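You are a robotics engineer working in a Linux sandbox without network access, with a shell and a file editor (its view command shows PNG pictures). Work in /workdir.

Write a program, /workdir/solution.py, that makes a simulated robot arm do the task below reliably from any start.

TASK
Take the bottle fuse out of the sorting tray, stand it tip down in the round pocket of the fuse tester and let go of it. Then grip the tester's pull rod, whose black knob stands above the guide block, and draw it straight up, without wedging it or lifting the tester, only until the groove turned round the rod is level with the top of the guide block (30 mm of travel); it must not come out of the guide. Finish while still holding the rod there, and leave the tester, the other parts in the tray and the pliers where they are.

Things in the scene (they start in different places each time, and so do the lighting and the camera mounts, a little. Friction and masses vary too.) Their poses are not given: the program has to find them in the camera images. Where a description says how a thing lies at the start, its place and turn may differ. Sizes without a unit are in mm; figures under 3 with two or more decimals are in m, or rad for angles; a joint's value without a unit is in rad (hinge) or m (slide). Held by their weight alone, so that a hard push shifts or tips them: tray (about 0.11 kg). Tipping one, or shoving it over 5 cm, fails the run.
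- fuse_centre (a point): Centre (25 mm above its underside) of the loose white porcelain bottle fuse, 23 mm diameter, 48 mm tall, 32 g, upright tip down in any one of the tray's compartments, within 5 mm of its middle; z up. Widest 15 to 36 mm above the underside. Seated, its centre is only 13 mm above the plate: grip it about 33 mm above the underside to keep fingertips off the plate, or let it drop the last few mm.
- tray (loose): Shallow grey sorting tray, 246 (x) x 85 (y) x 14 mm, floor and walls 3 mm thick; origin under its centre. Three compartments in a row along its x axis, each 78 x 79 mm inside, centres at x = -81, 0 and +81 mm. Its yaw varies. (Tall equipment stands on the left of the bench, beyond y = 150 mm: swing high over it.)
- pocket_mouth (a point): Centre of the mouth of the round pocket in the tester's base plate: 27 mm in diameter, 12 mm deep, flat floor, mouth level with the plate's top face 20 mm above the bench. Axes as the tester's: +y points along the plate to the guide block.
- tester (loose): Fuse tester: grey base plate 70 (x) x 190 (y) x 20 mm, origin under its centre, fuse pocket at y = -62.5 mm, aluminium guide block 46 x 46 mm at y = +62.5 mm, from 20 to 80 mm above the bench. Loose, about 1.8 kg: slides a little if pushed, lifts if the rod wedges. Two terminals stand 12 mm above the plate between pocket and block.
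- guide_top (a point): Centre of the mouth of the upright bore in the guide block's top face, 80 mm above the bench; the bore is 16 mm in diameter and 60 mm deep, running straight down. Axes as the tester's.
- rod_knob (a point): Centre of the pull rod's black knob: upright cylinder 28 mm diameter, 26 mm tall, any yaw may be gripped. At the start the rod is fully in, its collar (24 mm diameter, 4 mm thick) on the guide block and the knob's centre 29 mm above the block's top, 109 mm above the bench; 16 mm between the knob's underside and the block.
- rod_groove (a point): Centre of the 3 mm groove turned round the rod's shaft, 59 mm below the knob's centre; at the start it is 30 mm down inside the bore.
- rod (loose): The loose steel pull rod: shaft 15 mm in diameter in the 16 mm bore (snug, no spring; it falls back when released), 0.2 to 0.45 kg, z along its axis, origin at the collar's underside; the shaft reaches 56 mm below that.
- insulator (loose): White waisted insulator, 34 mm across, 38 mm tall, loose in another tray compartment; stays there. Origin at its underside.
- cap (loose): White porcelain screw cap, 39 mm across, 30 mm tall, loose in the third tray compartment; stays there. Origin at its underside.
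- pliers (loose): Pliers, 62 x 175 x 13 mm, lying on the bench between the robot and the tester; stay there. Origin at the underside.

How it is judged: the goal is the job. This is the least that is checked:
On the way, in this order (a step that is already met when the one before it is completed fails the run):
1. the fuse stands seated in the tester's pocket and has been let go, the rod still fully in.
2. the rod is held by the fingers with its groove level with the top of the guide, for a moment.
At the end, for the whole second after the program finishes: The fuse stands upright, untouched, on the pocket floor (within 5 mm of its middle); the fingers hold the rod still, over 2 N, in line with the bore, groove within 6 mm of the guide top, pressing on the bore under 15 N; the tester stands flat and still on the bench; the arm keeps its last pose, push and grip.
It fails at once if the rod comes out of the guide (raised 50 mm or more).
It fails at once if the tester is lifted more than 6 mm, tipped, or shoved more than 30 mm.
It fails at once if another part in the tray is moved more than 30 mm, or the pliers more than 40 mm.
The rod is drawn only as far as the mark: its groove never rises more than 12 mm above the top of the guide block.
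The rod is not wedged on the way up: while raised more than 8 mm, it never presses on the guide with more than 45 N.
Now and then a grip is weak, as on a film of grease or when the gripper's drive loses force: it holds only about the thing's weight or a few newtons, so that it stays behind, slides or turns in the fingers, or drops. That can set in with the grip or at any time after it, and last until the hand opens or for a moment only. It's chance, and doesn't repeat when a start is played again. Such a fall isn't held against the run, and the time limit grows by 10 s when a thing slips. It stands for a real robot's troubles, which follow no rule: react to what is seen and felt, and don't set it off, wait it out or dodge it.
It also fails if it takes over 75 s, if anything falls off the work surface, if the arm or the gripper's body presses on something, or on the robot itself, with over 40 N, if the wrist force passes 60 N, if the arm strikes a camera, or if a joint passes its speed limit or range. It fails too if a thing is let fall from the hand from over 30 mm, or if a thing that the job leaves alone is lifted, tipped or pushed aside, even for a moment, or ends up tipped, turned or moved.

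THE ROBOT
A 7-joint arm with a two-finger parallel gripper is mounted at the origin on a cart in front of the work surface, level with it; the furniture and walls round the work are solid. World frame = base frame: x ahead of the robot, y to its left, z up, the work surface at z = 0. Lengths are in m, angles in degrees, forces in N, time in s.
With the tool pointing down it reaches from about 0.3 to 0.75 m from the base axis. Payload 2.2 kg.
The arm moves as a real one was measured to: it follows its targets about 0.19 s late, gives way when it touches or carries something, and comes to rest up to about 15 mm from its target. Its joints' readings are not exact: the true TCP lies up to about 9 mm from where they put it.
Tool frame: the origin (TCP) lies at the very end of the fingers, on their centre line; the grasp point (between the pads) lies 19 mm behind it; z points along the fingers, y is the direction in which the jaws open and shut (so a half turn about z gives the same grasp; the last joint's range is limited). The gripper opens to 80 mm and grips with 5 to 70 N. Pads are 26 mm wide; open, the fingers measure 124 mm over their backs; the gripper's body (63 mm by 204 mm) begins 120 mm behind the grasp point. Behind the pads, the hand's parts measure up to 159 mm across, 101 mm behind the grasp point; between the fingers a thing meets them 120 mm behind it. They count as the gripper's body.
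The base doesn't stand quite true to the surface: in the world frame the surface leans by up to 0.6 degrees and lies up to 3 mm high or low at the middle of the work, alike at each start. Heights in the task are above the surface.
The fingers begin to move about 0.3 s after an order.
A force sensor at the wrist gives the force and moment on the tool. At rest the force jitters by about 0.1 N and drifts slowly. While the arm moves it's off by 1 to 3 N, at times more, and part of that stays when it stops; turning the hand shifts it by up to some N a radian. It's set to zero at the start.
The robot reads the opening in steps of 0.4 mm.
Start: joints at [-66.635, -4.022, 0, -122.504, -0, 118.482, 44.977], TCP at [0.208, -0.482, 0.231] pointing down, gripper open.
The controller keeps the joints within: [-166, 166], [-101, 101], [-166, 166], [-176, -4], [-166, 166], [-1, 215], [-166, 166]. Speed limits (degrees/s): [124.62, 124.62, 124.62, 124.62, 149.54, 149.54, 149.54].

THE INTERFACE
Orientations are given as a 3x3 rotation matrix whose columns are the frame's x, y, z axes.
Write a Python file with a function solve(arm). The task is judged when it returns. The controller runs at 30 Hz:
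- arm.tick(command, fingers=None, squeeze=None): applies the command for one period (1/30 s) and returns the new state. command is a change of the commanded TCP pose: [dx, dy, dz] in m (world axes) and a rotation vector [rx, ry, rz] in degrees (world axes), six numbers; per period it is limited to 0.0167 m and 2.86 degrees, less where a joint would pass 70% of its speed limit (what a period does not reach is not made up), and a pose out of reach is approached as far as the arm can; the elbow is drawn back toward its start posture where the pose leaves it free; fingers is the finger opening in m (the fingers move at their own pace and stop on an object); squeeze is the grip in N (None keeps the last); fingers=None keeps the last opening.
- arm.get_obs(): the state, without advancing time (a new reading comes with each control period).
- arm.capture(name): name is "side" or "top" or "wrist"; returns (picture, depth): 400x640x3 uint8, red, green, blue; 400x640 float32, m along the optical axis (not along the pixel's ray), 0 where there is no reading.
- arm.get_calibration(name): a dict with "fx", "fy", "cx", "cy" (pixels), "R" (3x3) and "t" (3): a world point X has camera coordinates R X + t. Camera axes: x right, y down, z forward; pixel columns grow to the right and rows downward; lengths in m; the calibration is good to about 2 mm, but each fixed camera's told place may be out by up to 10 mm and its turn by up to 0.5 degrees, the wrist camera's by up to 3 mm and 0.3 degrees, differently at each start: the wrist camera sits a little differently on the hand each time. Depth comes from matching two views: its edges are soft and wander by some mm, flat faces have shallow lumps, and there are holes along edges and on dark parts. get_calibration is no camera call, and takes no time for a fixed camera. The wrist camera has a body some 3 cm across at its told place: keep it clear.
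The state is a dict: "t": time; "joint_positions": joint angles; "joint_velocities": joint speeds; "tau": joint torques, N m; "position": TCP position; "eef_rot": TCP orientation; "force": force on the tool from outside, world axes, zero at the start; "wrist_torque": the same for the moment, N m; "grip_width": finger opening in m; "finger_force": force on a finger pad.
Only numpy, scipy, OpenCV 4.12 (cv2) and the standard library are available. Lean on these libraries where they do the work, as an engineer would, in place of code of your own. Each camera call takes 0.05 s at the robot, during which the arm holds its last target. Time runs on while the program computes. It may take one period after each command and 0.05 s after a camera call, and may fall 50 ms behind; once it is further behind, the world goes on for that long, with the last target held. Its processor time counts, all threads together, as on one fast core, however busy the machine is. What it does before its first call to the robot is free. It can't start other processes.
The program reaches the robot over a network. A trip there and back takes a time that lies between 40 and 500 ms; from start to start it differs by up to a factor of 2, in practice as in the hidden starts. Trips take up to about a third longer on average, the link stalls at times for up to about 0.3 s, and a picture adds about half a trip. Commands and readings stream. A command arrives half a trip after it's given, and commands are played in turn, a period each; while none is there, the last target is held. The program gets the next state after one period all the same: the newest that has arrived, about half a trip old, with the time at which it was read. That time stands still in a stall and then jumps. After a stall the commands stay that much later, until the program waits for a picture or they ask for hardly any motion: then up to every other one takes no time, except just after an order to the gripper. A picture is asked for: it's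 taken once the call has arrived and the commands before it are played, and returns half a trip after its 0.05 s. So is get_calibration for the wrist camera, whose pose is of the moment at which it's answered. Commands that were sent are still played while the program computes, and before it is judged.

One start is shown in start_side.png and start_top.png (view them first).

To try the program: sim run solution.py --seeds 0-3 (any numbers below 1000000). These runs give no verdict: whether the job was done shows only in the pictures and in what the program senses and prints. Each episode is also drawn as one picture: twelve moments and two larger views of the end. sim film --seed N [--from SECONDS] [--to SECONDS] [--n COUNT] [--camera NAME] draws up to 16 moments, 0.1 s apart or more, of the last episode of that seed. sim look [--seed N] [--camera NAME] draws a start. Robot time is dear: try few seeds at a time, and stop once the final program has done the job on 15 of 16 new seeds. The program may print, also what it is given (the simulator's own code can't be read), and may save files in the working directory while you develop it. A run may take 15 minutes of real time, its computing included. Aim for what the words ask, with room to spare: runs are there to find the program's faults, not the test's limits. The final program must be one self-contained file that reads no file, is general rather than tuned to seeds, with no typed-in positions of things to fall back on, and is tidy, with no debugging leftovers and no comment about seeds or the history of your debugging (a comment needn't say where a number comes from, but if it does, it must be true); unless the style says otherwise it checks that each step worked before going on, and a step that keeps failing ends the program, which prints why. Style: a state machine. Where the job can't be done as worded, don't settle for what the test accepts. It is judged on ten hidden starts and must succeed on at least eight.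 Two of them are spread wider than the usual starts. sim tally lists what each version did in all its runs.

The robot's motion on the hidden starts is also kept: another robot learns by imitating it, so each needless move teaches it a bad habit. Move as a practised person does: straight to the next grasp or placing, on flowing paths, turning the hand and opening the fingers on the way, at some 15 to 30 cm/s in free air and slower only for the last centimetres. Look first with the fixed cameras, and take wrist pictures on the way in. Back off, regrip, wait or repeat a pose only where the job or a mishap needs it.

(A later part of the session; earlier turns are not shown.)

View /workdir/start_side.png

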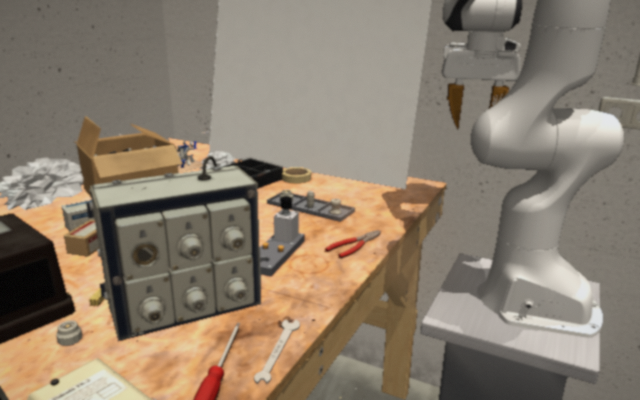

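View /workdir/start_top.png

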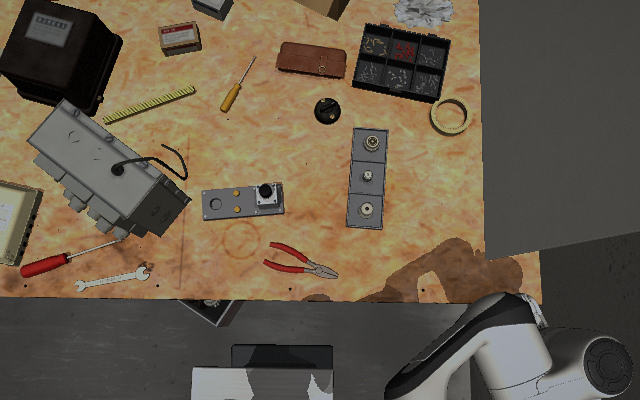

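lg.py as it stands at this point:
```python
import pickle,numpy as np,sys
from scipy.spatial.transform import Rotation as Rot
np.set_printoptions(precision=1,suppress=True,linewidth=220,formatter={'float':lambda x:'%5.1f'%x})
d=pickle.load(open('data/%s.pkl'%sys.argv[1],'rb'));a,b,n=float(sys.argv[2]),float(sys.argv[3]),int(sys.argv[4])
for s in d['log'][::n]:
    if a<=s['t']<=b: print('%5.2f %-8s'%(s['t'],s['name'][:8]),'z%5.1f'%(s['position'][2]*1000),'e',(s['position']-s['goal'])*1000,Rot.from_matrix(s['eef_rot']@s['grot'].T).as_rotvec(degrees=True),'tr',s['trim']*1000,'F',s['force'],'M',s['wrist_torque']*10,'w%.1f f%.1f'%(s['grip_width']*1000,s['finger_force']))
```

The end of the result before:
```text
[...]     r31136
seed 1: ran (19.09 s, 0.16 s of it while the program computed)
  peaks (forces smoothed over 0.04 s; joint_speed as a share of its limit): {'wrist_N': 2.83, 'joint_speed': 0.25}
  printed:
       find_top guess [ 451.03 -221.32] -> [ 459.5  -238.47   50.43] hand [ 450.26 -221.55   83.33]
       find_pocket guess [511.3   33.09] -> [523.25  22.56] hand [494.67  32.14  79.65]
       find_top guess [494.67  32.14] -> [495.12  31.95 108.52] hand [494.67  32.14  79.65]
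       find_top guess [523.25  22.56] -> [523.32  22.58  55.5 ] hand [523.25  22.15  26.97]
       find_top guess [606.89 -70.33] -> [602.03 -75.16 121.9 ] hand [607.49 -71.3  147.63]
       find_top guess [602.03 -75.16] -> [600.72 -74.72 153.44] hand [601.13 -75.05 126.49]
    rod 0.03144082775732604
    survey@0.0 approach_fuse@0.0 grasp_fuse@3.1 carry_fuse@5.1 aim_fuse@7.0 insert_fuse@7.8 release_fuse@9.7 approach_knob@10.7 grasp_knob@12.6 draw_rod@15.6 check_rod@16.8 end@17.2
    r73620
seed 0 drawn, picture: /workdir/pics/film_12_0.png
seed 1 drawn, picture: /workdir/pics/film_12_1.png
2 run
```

```bash
cd /workdir; python3 lg.py r31136 7.5 18 3;  python3 lg.py r73620 12.5 18 3
```

View /workdir/pics/film_12_0.png

```text
 7.67 insert_f z 83.7 e [ -0.2  -0.4  -1.7] [ -0.1   0.1  -0.1] tr [ -2.1  -0.6   6.4] F [ -6.5  -2.8  -0.4] M [ -1.2   2.2   0.5] w19.4 f20.0
 7.78 insert_f z 85.1 e [ -2.2  -0.0   7.0] [ -0.1   0.1  -0.0] tr [  4.7  -0.8   1.9] F [ -6.2  -2.7  -0.3] M [ -1.1   2.3   0.5] w19.4 f20.0
 7.88 insert_f z 85.5 e [ -6.2   0.3  19.1] [ -0.1   0.3  -0.0] tr [  7.2  -2.8   1.1] F [ -6.1  -2.9  -0.1] M [ -1.3   2.3   0.5] w19.4 f20.0
 7.97 insert_f z 85.3 e [-10.1   0.5  29.5] [ -0.0   0.5  -0.1] tr [  7.5  -3.0   1.0] F [ -6.6  -2.8  -0.1] M [ -1.0   2.7   0.6] w19.4 f20.0
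 8.08 insert_f z 81.5 e [ -9.9  -0.2  30.1] [ -0.0   0.3  -0.1] tr [  7.5  -3.0   1.0] F [ -6.2  -2.5   0.9] M [ -1.2   2.5   0.4] w19.4 f20.0
 8.18 insert_f z 72.6 e [ -7.4  -0.3  21.2] [  0.1   0.0  -0.1] tr [  7.5  -2.9   1.0] F [ -6.4  -2.3   0.2] M [ -1.2   2.5   0.5] w19.4 f20.0
 8.28 insert_f z 61.4 e [ -5.5   0.2  10.1] [  0.2   0.0  -0.1] tr [  7.5  -2.8   0.9] F [ -5.6  -2.9  -1.2] M [ -1.2   2.5   0.6] w19.4 f20.0
 8.37 insert_f z 54.2 e [ -4.6   0.5   2.8] [  0.3   0.1  -0.1] tr [  7.7  -2.7   0.9] F [ -6.6  -3.9  -1.2] M [ -1.2   2.5   0.7] w19.4 f20.0
 8.48 insert_f z 49.7 e [ -3.3   0.5  -1.7] [  0.3   0.2  -0.1] tr [  6.1  -2.7   1.5] F [ -6.3  -3.1  -0.5] M [ -1.2   2.5   0.6] w19.4 f20.0
 8.57 insert_f z 49.6 e [ -2.2   0.1  -1.8] [  0.2   0.2  -0.1] tr [  4.1  -2.9   4.3] F [ -6.1  -3.0  -0.9] M [ -1.2   2.6   0.5] w19.4 f20.0
 8.68 insert_f z 50.6 e [ -0.7  -0.2  -0.1] [  0.1   0.0  -0.1] tr [  3.8  -1.9   4.7] F [ -6.2  -3.2  -0.7] M [ -1.1   2.5   0.6] w19.4 f20.0
 8.77 insert_f z 51.1 e [  0.1  -0.3   3.5] [ -0.0  -0.0  -0.0] tr [  5.4  -0.9   1.9] F [ -5.7  -2.9  -0.5] M [ -1.1   2.5   0.5] w19.4 f20.0
 8.88 insert_f z 51.5 e [  0.7  -0.4   8.1] [ -0.1  -0.1   0.0] tr [  4.5  -0.5   1.1] F [ -6.1  -2.9  -0.4] M [ -1.1   2.4   0.6] w19.4 f20.0
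 8.97 insert_f z 51.4 e [  0.7  -0.5  12.3] [ -0.2  -0.1   0.0] tr [  3.5  -0.9   0.9] F [ -6.3  -3.1  -0.1] M [ -1.0   2.6   0.6] w19.4 f20.0
 9.08 insert_f z 50.4 e [  0.5  -0.8  14.3] [ -0.2  -0.0   0.0] tr [  3.0  -1.1   0.8] F [ -6.8  -3.3   0.2] M [ -1.1   2.7   0.5] w19.4 f20.0
 9.18 insert_f z 47.4 e [  0.8  -1.1  12.0] [ -0.3  -0.0   0.0] tr [  2.9  -0.0   0.8] F [ -6.1  -3.1   0.0] M [ -1.0   2.6   0.5] w19.4 f20.0
 9.28 insert_f z 43.1 e [  0.7  -1.4   7.7] [ -0.3  -0.0   0.0] tr [  2.9   1.5   0.8] F [ -6.0  -3.1  -0.3] M [ -1.1   2.4   0.5] w19.4 f20.0
 9.38 insert_f z 39.3 e [  0.4  -1.4   3.9] [ -0.3   0.0   0.0] tr [  3.4   3.7   1.0] F [ -6.2  -3.0  -0.4] M [ -1.0   2.7   0.5] w19.4 f20.0
 9.45 insert_f z 37.2 e [  0.1  -1.2   1.8] [ -0.3   0.1   0.0] tr [  3.2   4.4   1.8] F [ -6.2  -2.9  -0.3] M [ -1.0   2.6   0.6] w19.4 f20.0
 9.58 release_ z 36.0 e [ -0.0  -0.8   0.6] [ -0.2   0.1  -0.0] tr [  2.4   4.4   3.1] F [ -6.0  -3.0  -0.5] M [ -1.1   2.6   0.5] w19.4 f20.0
 9.68 release_ z 36.0 e [  0.1  -0.2   0.6] [ -0.0   0.1  -0.3] tr [  1.9   2.8   3.9] F [ -6.0  -3.2  -0.2] M [ -1.2   2.5   0.3] w19.4 f20.0
 9.77 release_ z 36.0 e [  0.1   0.3   0.6] [  0.1   0.1  -0.3] tr [  1.8   0.2   3.9] F [ -6.2  -3.0  -0.3] M [ -1.3   2.5   0.6] w19.4 f20.0
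 9.88 release_ z 36.0 e [  0.2   0.8   0.6] [  0.2   0.1  -0.3] tr [  1.8  -1.6   3.8] F [ -6.2  -2.9  -0.2] M [ -0.9   2.5   0.5] w19.4 f20.0
 9.98 release_ z 36.0 e [  0.3   0.5   0.6] [  0.2   0.1  -0.2] tr [  1.6  -2.0   3.7] F [ -6.5  -2.8  -0.4] M [ -1.2   2.6   0.5] w19.4 f20.0
10.07 release_ z 35.9 e [  0.4  -0.2   0.6] [  0.0   0.0  -0.1] tr [  1.2  -0.9   3.8] F [ -6.3  -2.7  -0.1] M [ -1.2   2.6   0.5] w22.6 f0.0
10.18 release_ z 35.9 e [  0.7  -0.8   0.5] [ -0.2   0.0  -0.1] tr [  0.5   2.0   4.1] F [ -6.2  -2.7  -0.1] M [ -1.1   2.5   0.5] w32.7 f0.0
10.54 approach z 35.8 e [  0.8  -0.1  -0.2] [ -0.2   0.0   0.0] tr [ -0.8   4.0   4.9] F [ -5.9  -3.2   0.1] M [ -1.1   2.7   0.5] w44.2 f0.0
10.63 approach z 35.8 e [  0.8   0.2  -9.1] [ -0.1   0.0   0.1] tr [ -4.2   4.2   7.3] F [ -6.0  -3.3   0.0] M [ -1.3   2.6   0.5] w44.2 f0.0
10.73 approach z 35.8 e [  0.8   0.4 -25.8] [ -0.0   0.0   0.1] tr [ -3.9   4.3   7.7] F [ -6.0  -3.1  -0.1] M [ -1.1   2.5   0.5] w44.2 f0.0
10.84 approach z 37.0 e [  1.3   0.8 -46.0] [  0.1  -0.1   0.0] tr [ -2.6   4.2   7.9] F [ -6.2  -3.3  -1.3] M [ -1.0   2.3   0.5] w44.2 f0.0
10.94 approach z 43.0 e [  1.6   1.4 -63.3] [  0.2  -0.0   0.0] tr [ -1.4   4.1   8.1] F [ -5.9  -3.5  -2.0] M [ -1.0   2.7   0.6] w45.2 f0.0
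11.03 approach z 53.8 e [  9.6   6.0 -74.3] [  0.1   0.1  -0.0] tr [ -5.5   4.5   7.5] F [ -6.0  -4.0  -0.9] M [ -1.1   3.0   0.5] w51.7 f0.0
11.14 approach z 78.0 e [ 26.0  13.8 -67.5] [  0.0   0.1  -0.1] tr [ -6.4   4.6   7.2] F [ -7.2  -2.9  -0.5] M [ -1.3   2.2   0.6] w59.2 f0.0
11.24 approach z102.5 e [ 44.5  23.7 -53.0] [ -0.1   0.0  -0.1] tr [ -6.7   4.0   7.0] F [ -5.3  -1.7   0.4] M [ -0.8   1.2   0.6] w60.0 f0.0
11.34 approach z125.4 e [ 59.9  32.3 -31.3] [ -0.2  -0.0  -0.0] tr [ -6.8   4.1   6.7] F [ -5.7  -2.3   0.0] M [ -0.3   1.5   0.6] w60.0 f0.0
11.44 approach z144.5 e [ 68.9  35.9 -12.1] [ -0.3  -0.0   0.0] tr [ -2.7   4.1   5.5] F [ -5.1  -3.5  -1.2] M [ -0.2   1.3   0.6] w60.0 f0.0
11.54 approach z156.6 e [ 68.3  32.9  -0.1] [ -0.4  -0.0   0.0] tr [ -1.8   4.2   5.1] F [ -5.4  -3.8  -0.4] M [ -0.7   1.7   0.6] w60.0 f0.0
11.64 approach z160.7 e [ 56.4  24.3   4.0] [ -0.3   0.2  -0.0] tr [ -1.6   4.4   4.9] F [ -5.6  -4.1   2.9] M [ -1.4   2.5   0.5] w60.0 f0.0
11.74 approach z160.1 e [ 36.1  12.3   3.4] [ -0.1   0.5  -0.1] tr [ -1.4   4.5   4.9] F [ -5.6  -5.8   0.4] M [ -1.9   3.1   0.4] w60.0 f0.0
11.82 approach z158.7 e [ 21.0   4.1   2.1] [  0.0   0.6  -0.1] tr [ -1.6   2.7   4.8] F [ -8.5  -4.4   0.4] M [ -2.3   3.5   0.6] w60.0 f0.0
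11.93 approach z157.7 e [  7.3  -1.5   1.0] [  0.1   0.5  -0.1] tr [ -2.0   1.1   4.8] F [ -5.8  -4.6  -0.1] M [ -2.4   3.8   0.4] w60.0 f0.0
12.04 approach z157.9 e [  1.4  -1.7   1.2] [  0.1   0.3  -0.1] tr [ -2.0   1.6   4.8] F [ -6.6  -2.8  -0.4] M [ -1.0   3.1   0.6] w60.0 f0.0
12.14 approach z158.4 e [ -0.2  -1.2   1.7] [  0.1   0.1  -0.0] tr [ -1.3   1.8   3.6] F [ -6.1  -3.0  -0.1] M [ -1.3   2.8   0.5] w60.0 f0.0
12.46 grasp_kn z157.7 e [ -0.2   0.6   4.1] [  0.0  -0.1   0.2] tr [  2.8   0.4   0.4] F [ -6.4  -2.7   0.0] M [ -1.3   2.7   0.6] w60.0 f0.0
12.54 grasp_kn z157.5 e [ -0.0   0.5  11.9] [  0.1  -0.1   0.2] tr [  1.8  -0.3  -0.9] F [ -6.1  -2.8  -0.1] M [ -1.2   2.7   0.5] w60.0 f0.0
12.66 grasp_kn z157.4 e [  0.4   0.3  22.7] [  0.1  -0.2   0.2] tr [  1.4  -1.6  -1.1] F [ -6.0  -3.0   0.4] M [ -1.4   2.7   0.5] w60.0 f0.0
12.76 grasp_kn z155.2 e [  1.2  -0.0  32.3] [  0.2  -0.4   0.2] tr [  1.3  -2.0  -1.1] F [ -6.3  -3.0   0.8] M [ -1.3   2.4   0.5] w60.0 f0.0
12.84 grasp_kn z150.2 e [  1.3  -0.1  38.4] [  0.2  -0.5   0.2] tr [  1.3  -2.0  -1.1] F [ -6.8  -2.9   0.9] M [ -1.4   2.8   0.5] w56.0 f0.0
12.96 grasp_kn z139.2 e [  0.9   0.3  35.5] [  0.3  -0.5   0.1] tr [  1.3  -1.9  -1.1] F [ -6.0  -3.3   1.2] M [ -1.2   2.7   0.6] w48.8 f0.0
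13.05 grasp_kn z128.3 e [  0.3   0.7  28.0] [  0.3  -0.5   0.1] tr [  1.3  -1.9  -1.1] F [ -6.1  -3.5   0.4] M [ -1.3   2.8   0.5] w48.1 f0.0
13.15 grasp_kn z116.3 e [ -0.5   1.1  16.0] [  0.2  -0.3   0.1] tr [  1.2  -1.9  -1.1] F [ -5.5  -3.4  -0.4] M [ -1.2   2.7   0.5] w48.1 f0.0
13.25 grasp_kn z106.4 e [ -1.1   1.4   6.0] [  0.2  -0.2   0.1] tr [  3.1  -2.4  -0.4] F [ -6.1  -2.7  -0.7] M [ -1.1   2.8   0.5] w48.1 f0.0
13.36 grasp_kn z100.1 e [ -1.3   1.5  -0.3] [  0.2   0.0   0.1] tr [  5.1  -3.0   0.6] F [ -5.6  -3.0  -0.7] M [ -1.3   2.5   0.6] w48.1 f0.0
13.46 grasp_kn z 98.3 e [ -1.2   1.5  -2.0] [  0.2   0.1   0.1] tr [  2.1  -2.5   3.6] F [ -6.3  -2.7  -0.1] M [ -1.2   2.7   0.4] w48.1 f0.0
13.56 grasp_kn z 98.3 e [ -1.0   1.5  -2.0] [  0.2   0.0   0.1] tr [  0.0  -2.2   5.9] F [ -6.5  -2.8   0.1] M [ -1.1   2.9   0.5] w48.1 f0.0
13.66 grasp_kn z 98.6 e [ -0.7   1.4  -1.7] [  0.2  -0.0   0.1] tr [ -0.3  -2.4   6.5] F [ -6.3  -3.0  -0.0] M [ -1.2   2.6   0.6] w48.1 f0.0
13.76 grasp_kn z 99.1 e [ -0.0   1.3  -1.3] [  0.2  -0.1   0.1] tr [ -0.8  -2.4   6.6] F [ -6.2  -3.0  -0.0] M [ -1.3   2.5   0.6] w48.1 f0.0
13.86 grasp_kn z 99.5 e [  0.5   1.1  -0.9] [  0.2  -0.1   0.1] tr [ -1.5  -2.5   6.6] F [ -6.4  -2.9  -0.0] M [ -1.2   2.5   0.5] w48.1 f0.0
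13.96 grasp_kn z 99.7 e [  0.8   1.1  -0.7] [  0.2  -0.2   0.1] tr [ -2.1  -2.5   6.6] F [ -6.5  -2.9   0.2] M [ -1.3   2.6   0.6] w48.1 f0.0
14.04 grasp_kn z 99.7 e [  0.8   1.0  -0.6] [  0.2  -0.2   0.1] tr [ -2.4  -2.7   6.6] F [ -6.3  -2.7   0.0] M [ -1.2   2.6   0.5] w48.1 f0.0
14.16 grasp_kn z 99.7 e [  0.8   0.9  -0.6] [  0.2  -0.2   0.1] tr [ -2.6  -2.8   6.7] F [ -6.3  -2.7  -0.0] M [ -1.2   2.8   0.5] w48.1 f0.0
14.23 grasp_kn z 99.7 e [  0.8   0.8  -0.6] [  0.1  -0.2   0.1] tr [ -2.7  -2.9   6.8] F [ -6.4  -2.8   0.0] M [ -1.1   2.7   0.6] w48.1 f0.0
14.36 grasp_kn z 99.7 e [  0.7   0.7  -0.7] [  0.1  -0.1   0.1] tr [ -2.8  -2.8   6.9] F [ -6.4  -2.9  -0.1] M [ -1.2   2.7   0.5] w48.1 f0.0
14.44 grasp_kn z 99.7 e [  0.7   0.6  -0.6] [  0.1  -0.1   0.1] tr [ -2.8  -2.4   7.0] F [ -6.2  -2.8  -0.2] M [ -1.2   2.6   0.6] w48.1 f0.0
14.56 grasp_kn z 99.7 e [  0.7   0.5  -0.6] [  0.1  -0.1   0.1] tr [ -2.8  -2.0   7.1] F [ -6.3  -2.9   0.1] M [ -1.3   2.6   0.5] w48.1 f0.0
14.66 grasp_kn z 99.7 e [  0.6   0.6  -0.7] [  0.1  -0.1   0.1] tr [ -2.7  -1.9   7.2] F [ -6.4  -2.9  -0.1] M [ -1.2   2.6   0.4] w48.1 f0.0
14.76 grasp_kn z 99.6 e [  0.5   0.6  -0.7] [  0.1  -0.1   0.1] tr [ -2.6  -2.0   7.2] F [ -6.3  -2.9  -0.1] M [ -1.2   2.5   0.5] w48.1 f0.0
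14.86 grasp_kn z 99.6 e [  0.4   0.6  -0.7] [  0.1  -0.1   0.1] tr [ -2.5  -2.1   7.3] F [ -6.3  -2.9  -0.1] M [ -1.2   2.8   0.5] w46.3 f0.0
14.95 grasp_kn z 99.6 e [  0.4   0.6  -0.7] [  0.1  -0.1   0.1] tr [ -2.6  -2.2   7.4] F [ -6.3  -2.9  -0.1] M [ -1.2   2.7   0.5] w38.8 f0.0
15.05 grasp_kn z 99.6 e [  0.4   0.6  -0.7] [  0.1  -0.1   0.1] tr [ -2.6  -2.3   7.5] F [ -6.3  -4.8   0.3] M [ -7.3   2.4   0.7] w29.1 f1.1
15.16 grasp_kn z 99.8 e [  0.4   0.2  -0.6] [  0.1  -0.1   0.0] tr [ -2.7  -2.3   7.5] F [ -5.8  -3.3  -1.6] M [ -2.5   0.9   0.4] w25.1 f30.0
15.26 draw_rod z 99.8 e [  0.5   0.2  -0.7] [  0.1  -0.1   0.0] tr [ -1.4  -2.6  10.5] F [ -5.9  -3.4  -1.7] M [ -2.4   0.9   0.6] w25.1 f30.0
15.35 draw_rod z 99.8 e [  0.4   0.2  -2.0] [  0.1  -0.1   0.0] tr [ -1.0  -2.7  14.7] F [ -5.8  -3.6  -1.7] M [ -3.1   1.0   0.5] w25.1 f30.0
15.46 draw_rod z 99.8 e [  0.5   0.2  -4.8] [  0.1  -0.1   0.0] tr [ -0.4  -2.8  16.0] F [ -5.7  -3.4  -1.8] M [ -2.9   1.0   0.6] w25.1 f30.0
15.55 draw_rod z 99.9 e [  0.4   0.2  -8.3] [  0.1  -0.1   0.0] tr [  0.2  -2.8  16.4] F [ -5.9  -3.9  -4.0] M [ -3.5   1.1   0.6] w25.1 f30.0
15.66 draw_rod z101.3 e [  0.4   0.1 -11.2] [  0.1  -0.1   0.0] tr [  0.3  -2.7  16.5] F [ -5.1  -4.0  -4.4] M [ -3.5   1.2   0.5] w25.1 f30.0
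15.76 draw_rod z104.4 e [  0.4   0.1 -12.6] [  0.1  -0.0   0.0] tr [  0.3  -2.4  16.5] F [ -5.3  -3.2  -4.0] M [ -1.9   2.2   0.5] w25.1 f30.0
15.86 draw_rod z108.6 e [  0.4  -0.1 -12.7] [  0.1   0.0  -0.0] tr [  0.2  -2.2  16.5] F [ -5.9  -2.7  -4.0] M [ -1.1   2.6   0.5] w25.1 f30.0
15.96 draw_rod z113.2 e [  0.4  -0.1 -11.9] [  0.1   0.1  -0.0] tr [  0.1  -2.0  16.6] F [ -6.0  -2.6  -4.0] M [ -1.2   2.6   0.6] w25.1 f30.0
16.06 draw_rod z118.0 e [  0.4  -0.3 -10.0] [  0.1   0.1  -0.0] tr [  0.0  -1.8  16.6] F [ -5.6  -3.3  -3.4] M [ -1.3   2.5   0.4] w25.1 f30.0
16.16 draw_rod z122.5 e [  0.4  -0.3  -7.1] [  0.0   0.1  -0.0] tr [ -0.1  -1.7  16.6] F [ -6.1  -3.0  -3.5] M [ -1.2   2.4   0.5] w25.1 f30.0
16.24 draw_rod z125.9 e [  0.4  -0.4  -3.8] [  0.0   0.0  -0.1] tr [ -1.4  -1.3  16.1] F [ -5.8  -3.3  -3.6] M [ -1.3   2.5   0.6] w25.1 f30.0
16.36 check_ro z129.8 e [  0.2  -0.4   0.0] [  0.0   0.0  -0.1] tr [ -1.7  -1.1  15.0] F [ -5.9  -3.5  -3.4] M [ -1.3   2.4   0.6] w25.1 f30.0
16.40 check_ro z130.8 e [  0.1  -0.4   1.0] [  0.0  -0.0  -0.1] tr [  1.9  -1.8  11.4] F [ -6.7  -3.4  -3.1] M [ -1.3   2.4   0.6] w25.1 f30.0
16.84 after    z132.7 e [ -0.1  -0.4   3.0] [ -0.0  -0.1  -0.1] tr [  2.3  -1.9  10.8] F [ -6.0  -2.9  -3.7] M [ -1.2   2.5   0.5] w25.1 f30.0
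16.94 after    z132.7 e [ -0.1  -0.4   3.0] [ -0.0  -0.1  -0.1] tr [  2.3  -1.9  10.8] F [ -6.2  -2.9  -3.7] M [ -1.1   2.7   0.5] w25.1 f30.0
17.04 after    z132.8 e [ -0.1  -0.4   3.0] [ -0.0  -0.1  -0.1] tr [  2.3  -1.9  10.8] F [ -6.1  -3.1  -3.5] M [ -1.1   2.5   0.5] w25.1 f30.0
17.12 after    z132.7 e [ -0.1  -0.4   3.0] [ -0.0  -0.1  -0.1] tr [  2.3  -1.9  10.8] F [ -6.0  -3.0  -3.5] M [ -1.3   2.4   0.5] w25.1 f30.0
17.23 after    z132.8 e [ -0.1  -0.4   3.0] [ -0.0  -0.1  -0.1] tr [  2.3  -1.9  10.8] F [ -6.1  -3.1  -3.6] M [ -1.3   2.5   0.5] w25.1 f30.0
12.72 grasp_kn z155.4 e [  1.0  -0.3   3.6] [ -0.1  -0.2   0.1] tr [  3.0   3.3   1.8] F [  1.2   3.9   0.5] M [  0.1   0.5   0.7] w60.0 f0.0
12.81 grasp_kn z155.4 e [  1.8   0.6  11.8] [ -0.0  -0.2   0.1] tr [  3.5   2.5   0.1] F [  1.3   4.1   0.2] M [  0.1   0.4   0.7] w60.0 f0.0
12.92 grasp_kn z155.3 e [  2.8   1.5  22.8] [  0.1  -0.2   0.1] tr [  3.4   1.3  -0.1] F [  1.4   4.0   0.6] M [  0.1   0.3   0.7] w60.0 f0.0
13.02 grasp_kn z153.6 e [  3.5   2.7  32.9] [  0.1  -0.2   0.1] tr [  3.2  -0.2  -0.1] F [  1.2   3.5   1.1] M [  0.1   0.5   0.6] w60.0 f0.0
13.12 grasp_kn z147.9 e [  4.1   3.7  37.6] [  0.2  -0.2   0.1] tr [  3.1  -1.4  -0.1] F [  1.5   4.8   1.3] M [  0.1   0.3   0.7] w55.3 f0.0
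13.22 grasp_kn z138.2 e [  4.1   4.5  35.0] [  0.3  -0.2   0.1] tr [  3.0  -1.7  -0.1] F [  2.8   3.6   1.6] M [  0.1   0.3   0.6] w49.2 f0.0
13.31 grasp_kn z127.2 e [  3.2   4.5  25.8] [  0.3  -0.1   0.1] tr [  2.9  -1.8  -0.1] F [  2.5   5.0  -0.0] M [  0.2   0.3   0.6] w48.1 f0.0
13.42 grasp_kn z114.1 e [  1.8   3.7  12.7] [  0.3   0.0   0.1] tr [  2.9  -1.7  -0.1] F [  1.1   3.2  -0.8] M [  0.1   0.3   0.7] w48.1 f0.0
13.52 grasp_kn z104.8 e [  0.8   2.9   3.4] [  0.3   0.2   0.0] tr [  2.8  -1.7  -0.0] F [  1.4   3.6  -0.8] M [ -0.0   0.5   0.7] w48.1 f0.0
13.62 grasp_kn z100.2 e [  0.4   2.5  -1.2] [  0.3   0.3  -0.0] tr [ -0.0  -1.5   3.7] F [  1.3   3.6  -0.6] M [ -0.0   0.3   0.7] w48.1 f0.0
13.71 grasp_kn z 99.5 e [  0.6   2.5  -1.9] [  0.3   0.2  -0.0] tr [ -1.3  -1.7   5.5] F [  1.3   3.9  -0.0] M [  0.1   0.4   0.7] w48.1 f0.0
13.82 grasp_kn z 99.6 e [  1.0   2.5  -1.8] [  0.3   0.2  -0.0] tr [ -2.0  -2.0   6.1] F [  1.8   3.8  -0.1] M [ -0.0   0.1   0.8] w48.1 f0.0
13.91 grasp_kn z 99.8 e [  1.1   2.4  -1.6] [  0.3   0.1  -0.0] tr [ -2.7  -2.3   6.6] F [  1.6   3.9  -0.1] M [  0.1   0.4   0.7] w48.1 f0.0
14.02 grasp_kn z100.6 e [  1.4   2.4  -0.8] [  0.3   0.1  -0.0] tr [ -3.0  -2.7   6.8] F [  1.5   3.7  -0.3] M [  0.1   0.4   0.7] w48.1 f0.0
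14.12 grasp_kn z101.6 e [  1.8   2.3   0.2] [  0.2  -0.0  -0.0] tr [ -3.3  -3.1   6.9] F [  1.6   3.9  -0.0] M [  0.1   0.4   0.8] w48.1 f0.0
14.22 grasp_kn z102.5 e [  2.1   2.0   1.1] [  0.2  -0.1  -0.0] tr [ -3.0  -3.5   6.0] F [  1.5   3.8   0.1] M [  0.0   0.3   0.7] w48.1 f0.0
14.32 grasp_kn z102.8 e [  2.0   1.8   1.5] [  0.2  -0.1  -0.1] tr [ -2.7  -3.8   5.0] F [  1.4   4.1   0.2] M [  0.1   0.4   0.6] w48.1 f0.0
14.42 grasp_kn z102.9 e [  1.8   1.5   1.5] [  0.2  -0.1  -0.1] tr [ -2.7  -4.1   4.3] F [  1.2   4.0  -0.1] M [  0.2   0.4   0.7] w48.1 f0.0
14.51 grasp_kn z102.7 e [  1.5   1.3   1.3] [  0.2  -0.1  -0.1] tr [ -2.8  -4.2   3.9] F [  1.4   4.2  -0.3] M [  0.2   0.4   0.7] w48.1 f0.0
14.62 grasp_kn z102.3 e [  1.1   1.0   0.9] [  0.1  -0.1  -0.1] tr [ -2.8  -3.9   3.7] F [  1.5   4.2  -0.1] M [  0.1   0.4   0.8] w48.1 f0.0
14.72 grasp_kn z102.0 e [  0.7   0.8   0.6] [  0.1  -0.0  -0.0] tr [ -2.5  -3.5   3.7] F [  1.4   4.0   0.1] M [  0.1   0.3   0.8] w48.1 f0.0
14.82 grasp_kn z101.8 e [  0.4   0.7   0.4] [  0.1   0.0  -0.1] tr [ -2.0  -3.2   3.7] F [  1.5   3.8  -0.1] M [  0.1   0.3   0.8] w48.1 f0.0
14.91 grasp_kn z101.6 e [  0.2   0.7   0.2] [  0.1   0.0  -0.0] tr [ -1.8  -3.3   3.7] F [  1.5   4.0   0.1] M [  0.1   0.4   0.7] w48.1 f0.0
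15.01 grasp_kn z101.6 e [  0.2   0.7   0.2] [  0.1   0.1  -0.1] tr [ -1.7  -3.4   3.7] F [  1.5   3.9   0.0] M [  0.2   0.3   0.7] w48.1 f0.0
15.10 grasp_kn z101.6 e [  0.2   0.7   0.2] [  0.1   0.1  -0.0] tr [ -1.7  -3.6   3.7] F [  1.5   3.9   0.0] M [  0.1   0.3   0.7] w48.1 f0.0
15.22 grasp_kn z101.6 e [  0.2   0.7   0.2] [  0.1   0.1  -0.1] tr [ -1.7  -3.7   3.6] F [  1.5   4.1  -0.0] M [  0.1   0.3   0.7] w47.4 f0.0
15.32 grasp_kn z101.6 e [  0.2   0.7   0.2] [  0.1   0.0  -0.0] tr [ -1.7  -3.8   3.6] F [  1.6   4.1  -0.0] M [  0.2   0.2   0.7] w39.5 f0.0
15.42 grasp_kn z101.6 e [  0.2   0.7   0.2] [  0.1   0.1  -0.1] tr [ -1.8  -3.9   3.6] F [  1.6   4.0   0.0] M [  0.2   0.2   0.8] w29.8 f0.0
15.51 grasp_kn z101.6 e [  0.1   0.4   0.2] [  0.1   0.1  -0.1] tr [ -1.8  -3.9   3.5] F [  1.7   4.3   0.5] M [  1.2  -0.1   0.6] w25.1 f30.0
15.62 grasp_kn z101.6 e [  0.1   0.4   0.2] [  0.1   0.1  -0.1] tr [ -1.8  -3.8   3.5] F [  1.7   4.2   0.5] M [  1.4  -0.1   0.6] w25.1 f30.0
15.72 draw_rod z101.6 e [  0.1   0.4  -0.6] [  0.1   0.1  -0.1] tr [ -0.5  -4.1   9.8] F [  1.7   4.1   0.4] M [  1.0  -0.1   0.7] w25.1 f30.0
15.82 draw_rod z101.6 e [  0.1   0.4  -2.9] [  0.1   0.1  -0.1] tr [ -2.9  -3.9  12.6] F [  1.7   4.0   0.5] M [  0.5  -0.1   0.7] w25.1 f30.0
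15.93 draw_rod z101.7 e [  0.2   0.4  -6.1] [  0.1   0.0  -0.1] tr [ -2.9  -3.9  13.5] F [  1.5   4.0  -2.4] M [  0.1   0.2   0.7] w25.1 f30.0
16.01 draw_rod z102.0 e [  0.3   0.4  -9.9] [  0.1   0.0  -0.1] tr [ -1.6  -4.1  14.0] F [  1.5   3.6  -2.7] M [  0.1   0.4   0.6] w25.1 f30.0
16.12 draw_rod z103.7 e [  0.7   0.2 -12.7] [  0.1  -0.1  -0.1] tr [ -1.2  -4.1  14.1] F [  0.6   3.1  -3.1] M [ -1.3   2.1   0.8] w25.1 f30.0
16.23 draw_rod z106.9 e [  0.6   0.2 -13.9] [  0.1  -0.2  -0.1] tr [ -1.3  -4.0  14.1] F [  0.8   4.0  -2.8] M [ -0.5   1.3   0.7] w25.1 f30.0
16.32 draw_rod z110.6 e [  0.4   0.2 -14.3] [  0.1  -0.2  -0.1] tr [ -1.4  -4.0  14.1] F [  1.8   4.3  -2.5] M [  0.1   0.7   0.6] w25.1 f30.0
16.43 draw_rod z115.8 e [  0.2   0.2 -12.5] [  0.1  -0.3  -0.1] tr [ -1.4  -3.9  14.1] F [  1.6   3.7  -2.4] M [  0.1   0.6   0.7] w25.1 f30.0
16.52 draw_rod z120.5 e [  0.1   0.1 -10.2] [  0.0  -0.4  -0.1] tr [ -1.5  -3.9  14.1] F [  0.9   3.7  -2.6] M [  0.1   0.5   0.6] w25.1 f30.0
16.62 draw_rod z125.1 e [  0.0   0.1  -6.5] [  0.0  -0.4  -0.1] tr [ -1.6  -3.9  14.1] F [  1.9   3.7  -2.4] M [  0.2   0.5   0.6] w25.1 f30.0
16.72 draw_rod z129.0 e [ -0.1   0.1  -2.6] [  0.0  -0.4  -0.1] tr [ -0.4  -4.1  12.6] F [  1.3   4.0  -2.3] M [  0.1   0.5   0.6] w25.1 f30.0
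16.82 check_ro z131.8 e [ -0.2   0.0   0.2] [  0.0  -0.4  -0.2] tr [  1.9  -4.4   9.8] F [  1.4   4.1  -2.5] M [  0.2   0.5   0.8] w25.1 f30.0
16.93 check_ro z133.2 e [ -0.3   0.0   1.6] [  0.0  -0.4  -0.2] tr [  2.5  -4.5   8.9] F [  1.5   3.9  -2.1] M [  0.2   0.6   0.7] w25.1 f30.0
17.26 after    z133.2 e [ -0.9   0.1   1.6] [  0.0  -0.2  -0.2] tr [  2.5  -4.5   8.8] F [  1.6   3.8  -2.5] M [ -0.1  -0.1   0.7] w25.1 f30.0
17.36 after    z133.2 e [ -0.9   0.1   1.6] [  0.0  -0.2  -0.2] tr [  2.5  -4.5   8.8] F [  1.7   3.8  -2.4] M [ -0.1   0.0   0.8] w25.1 f30.0
17.46 after    z133.2 e [ -0.9   0.1   1.6] [  0.0  -0.2  -0.2] tr [  2.5  -4.5   8.8] F [  1.6   3.8  -2.5] M [ -0.1  -0.0   0.8] w25.1 f30.0
17.52 after    z133.2 e [ -0.9   0.1   1.6] [  0.0  -0.2  -0.2] tr [  2.5  -4.5   8.8] F [  1.6   3.8  -2.5] M [ -0.2  -0.0   0.8] w25.1 f30.0
17.63 after    z133.2 e [ -0.9   0.1   1.6] [  0.0  -0.2  -0.2] tr [  2.5  -4.5   8.8] F [  1.6   3.9  -2.5] M [ -0.1   0.0   0.8] w25.1 f30.0
```

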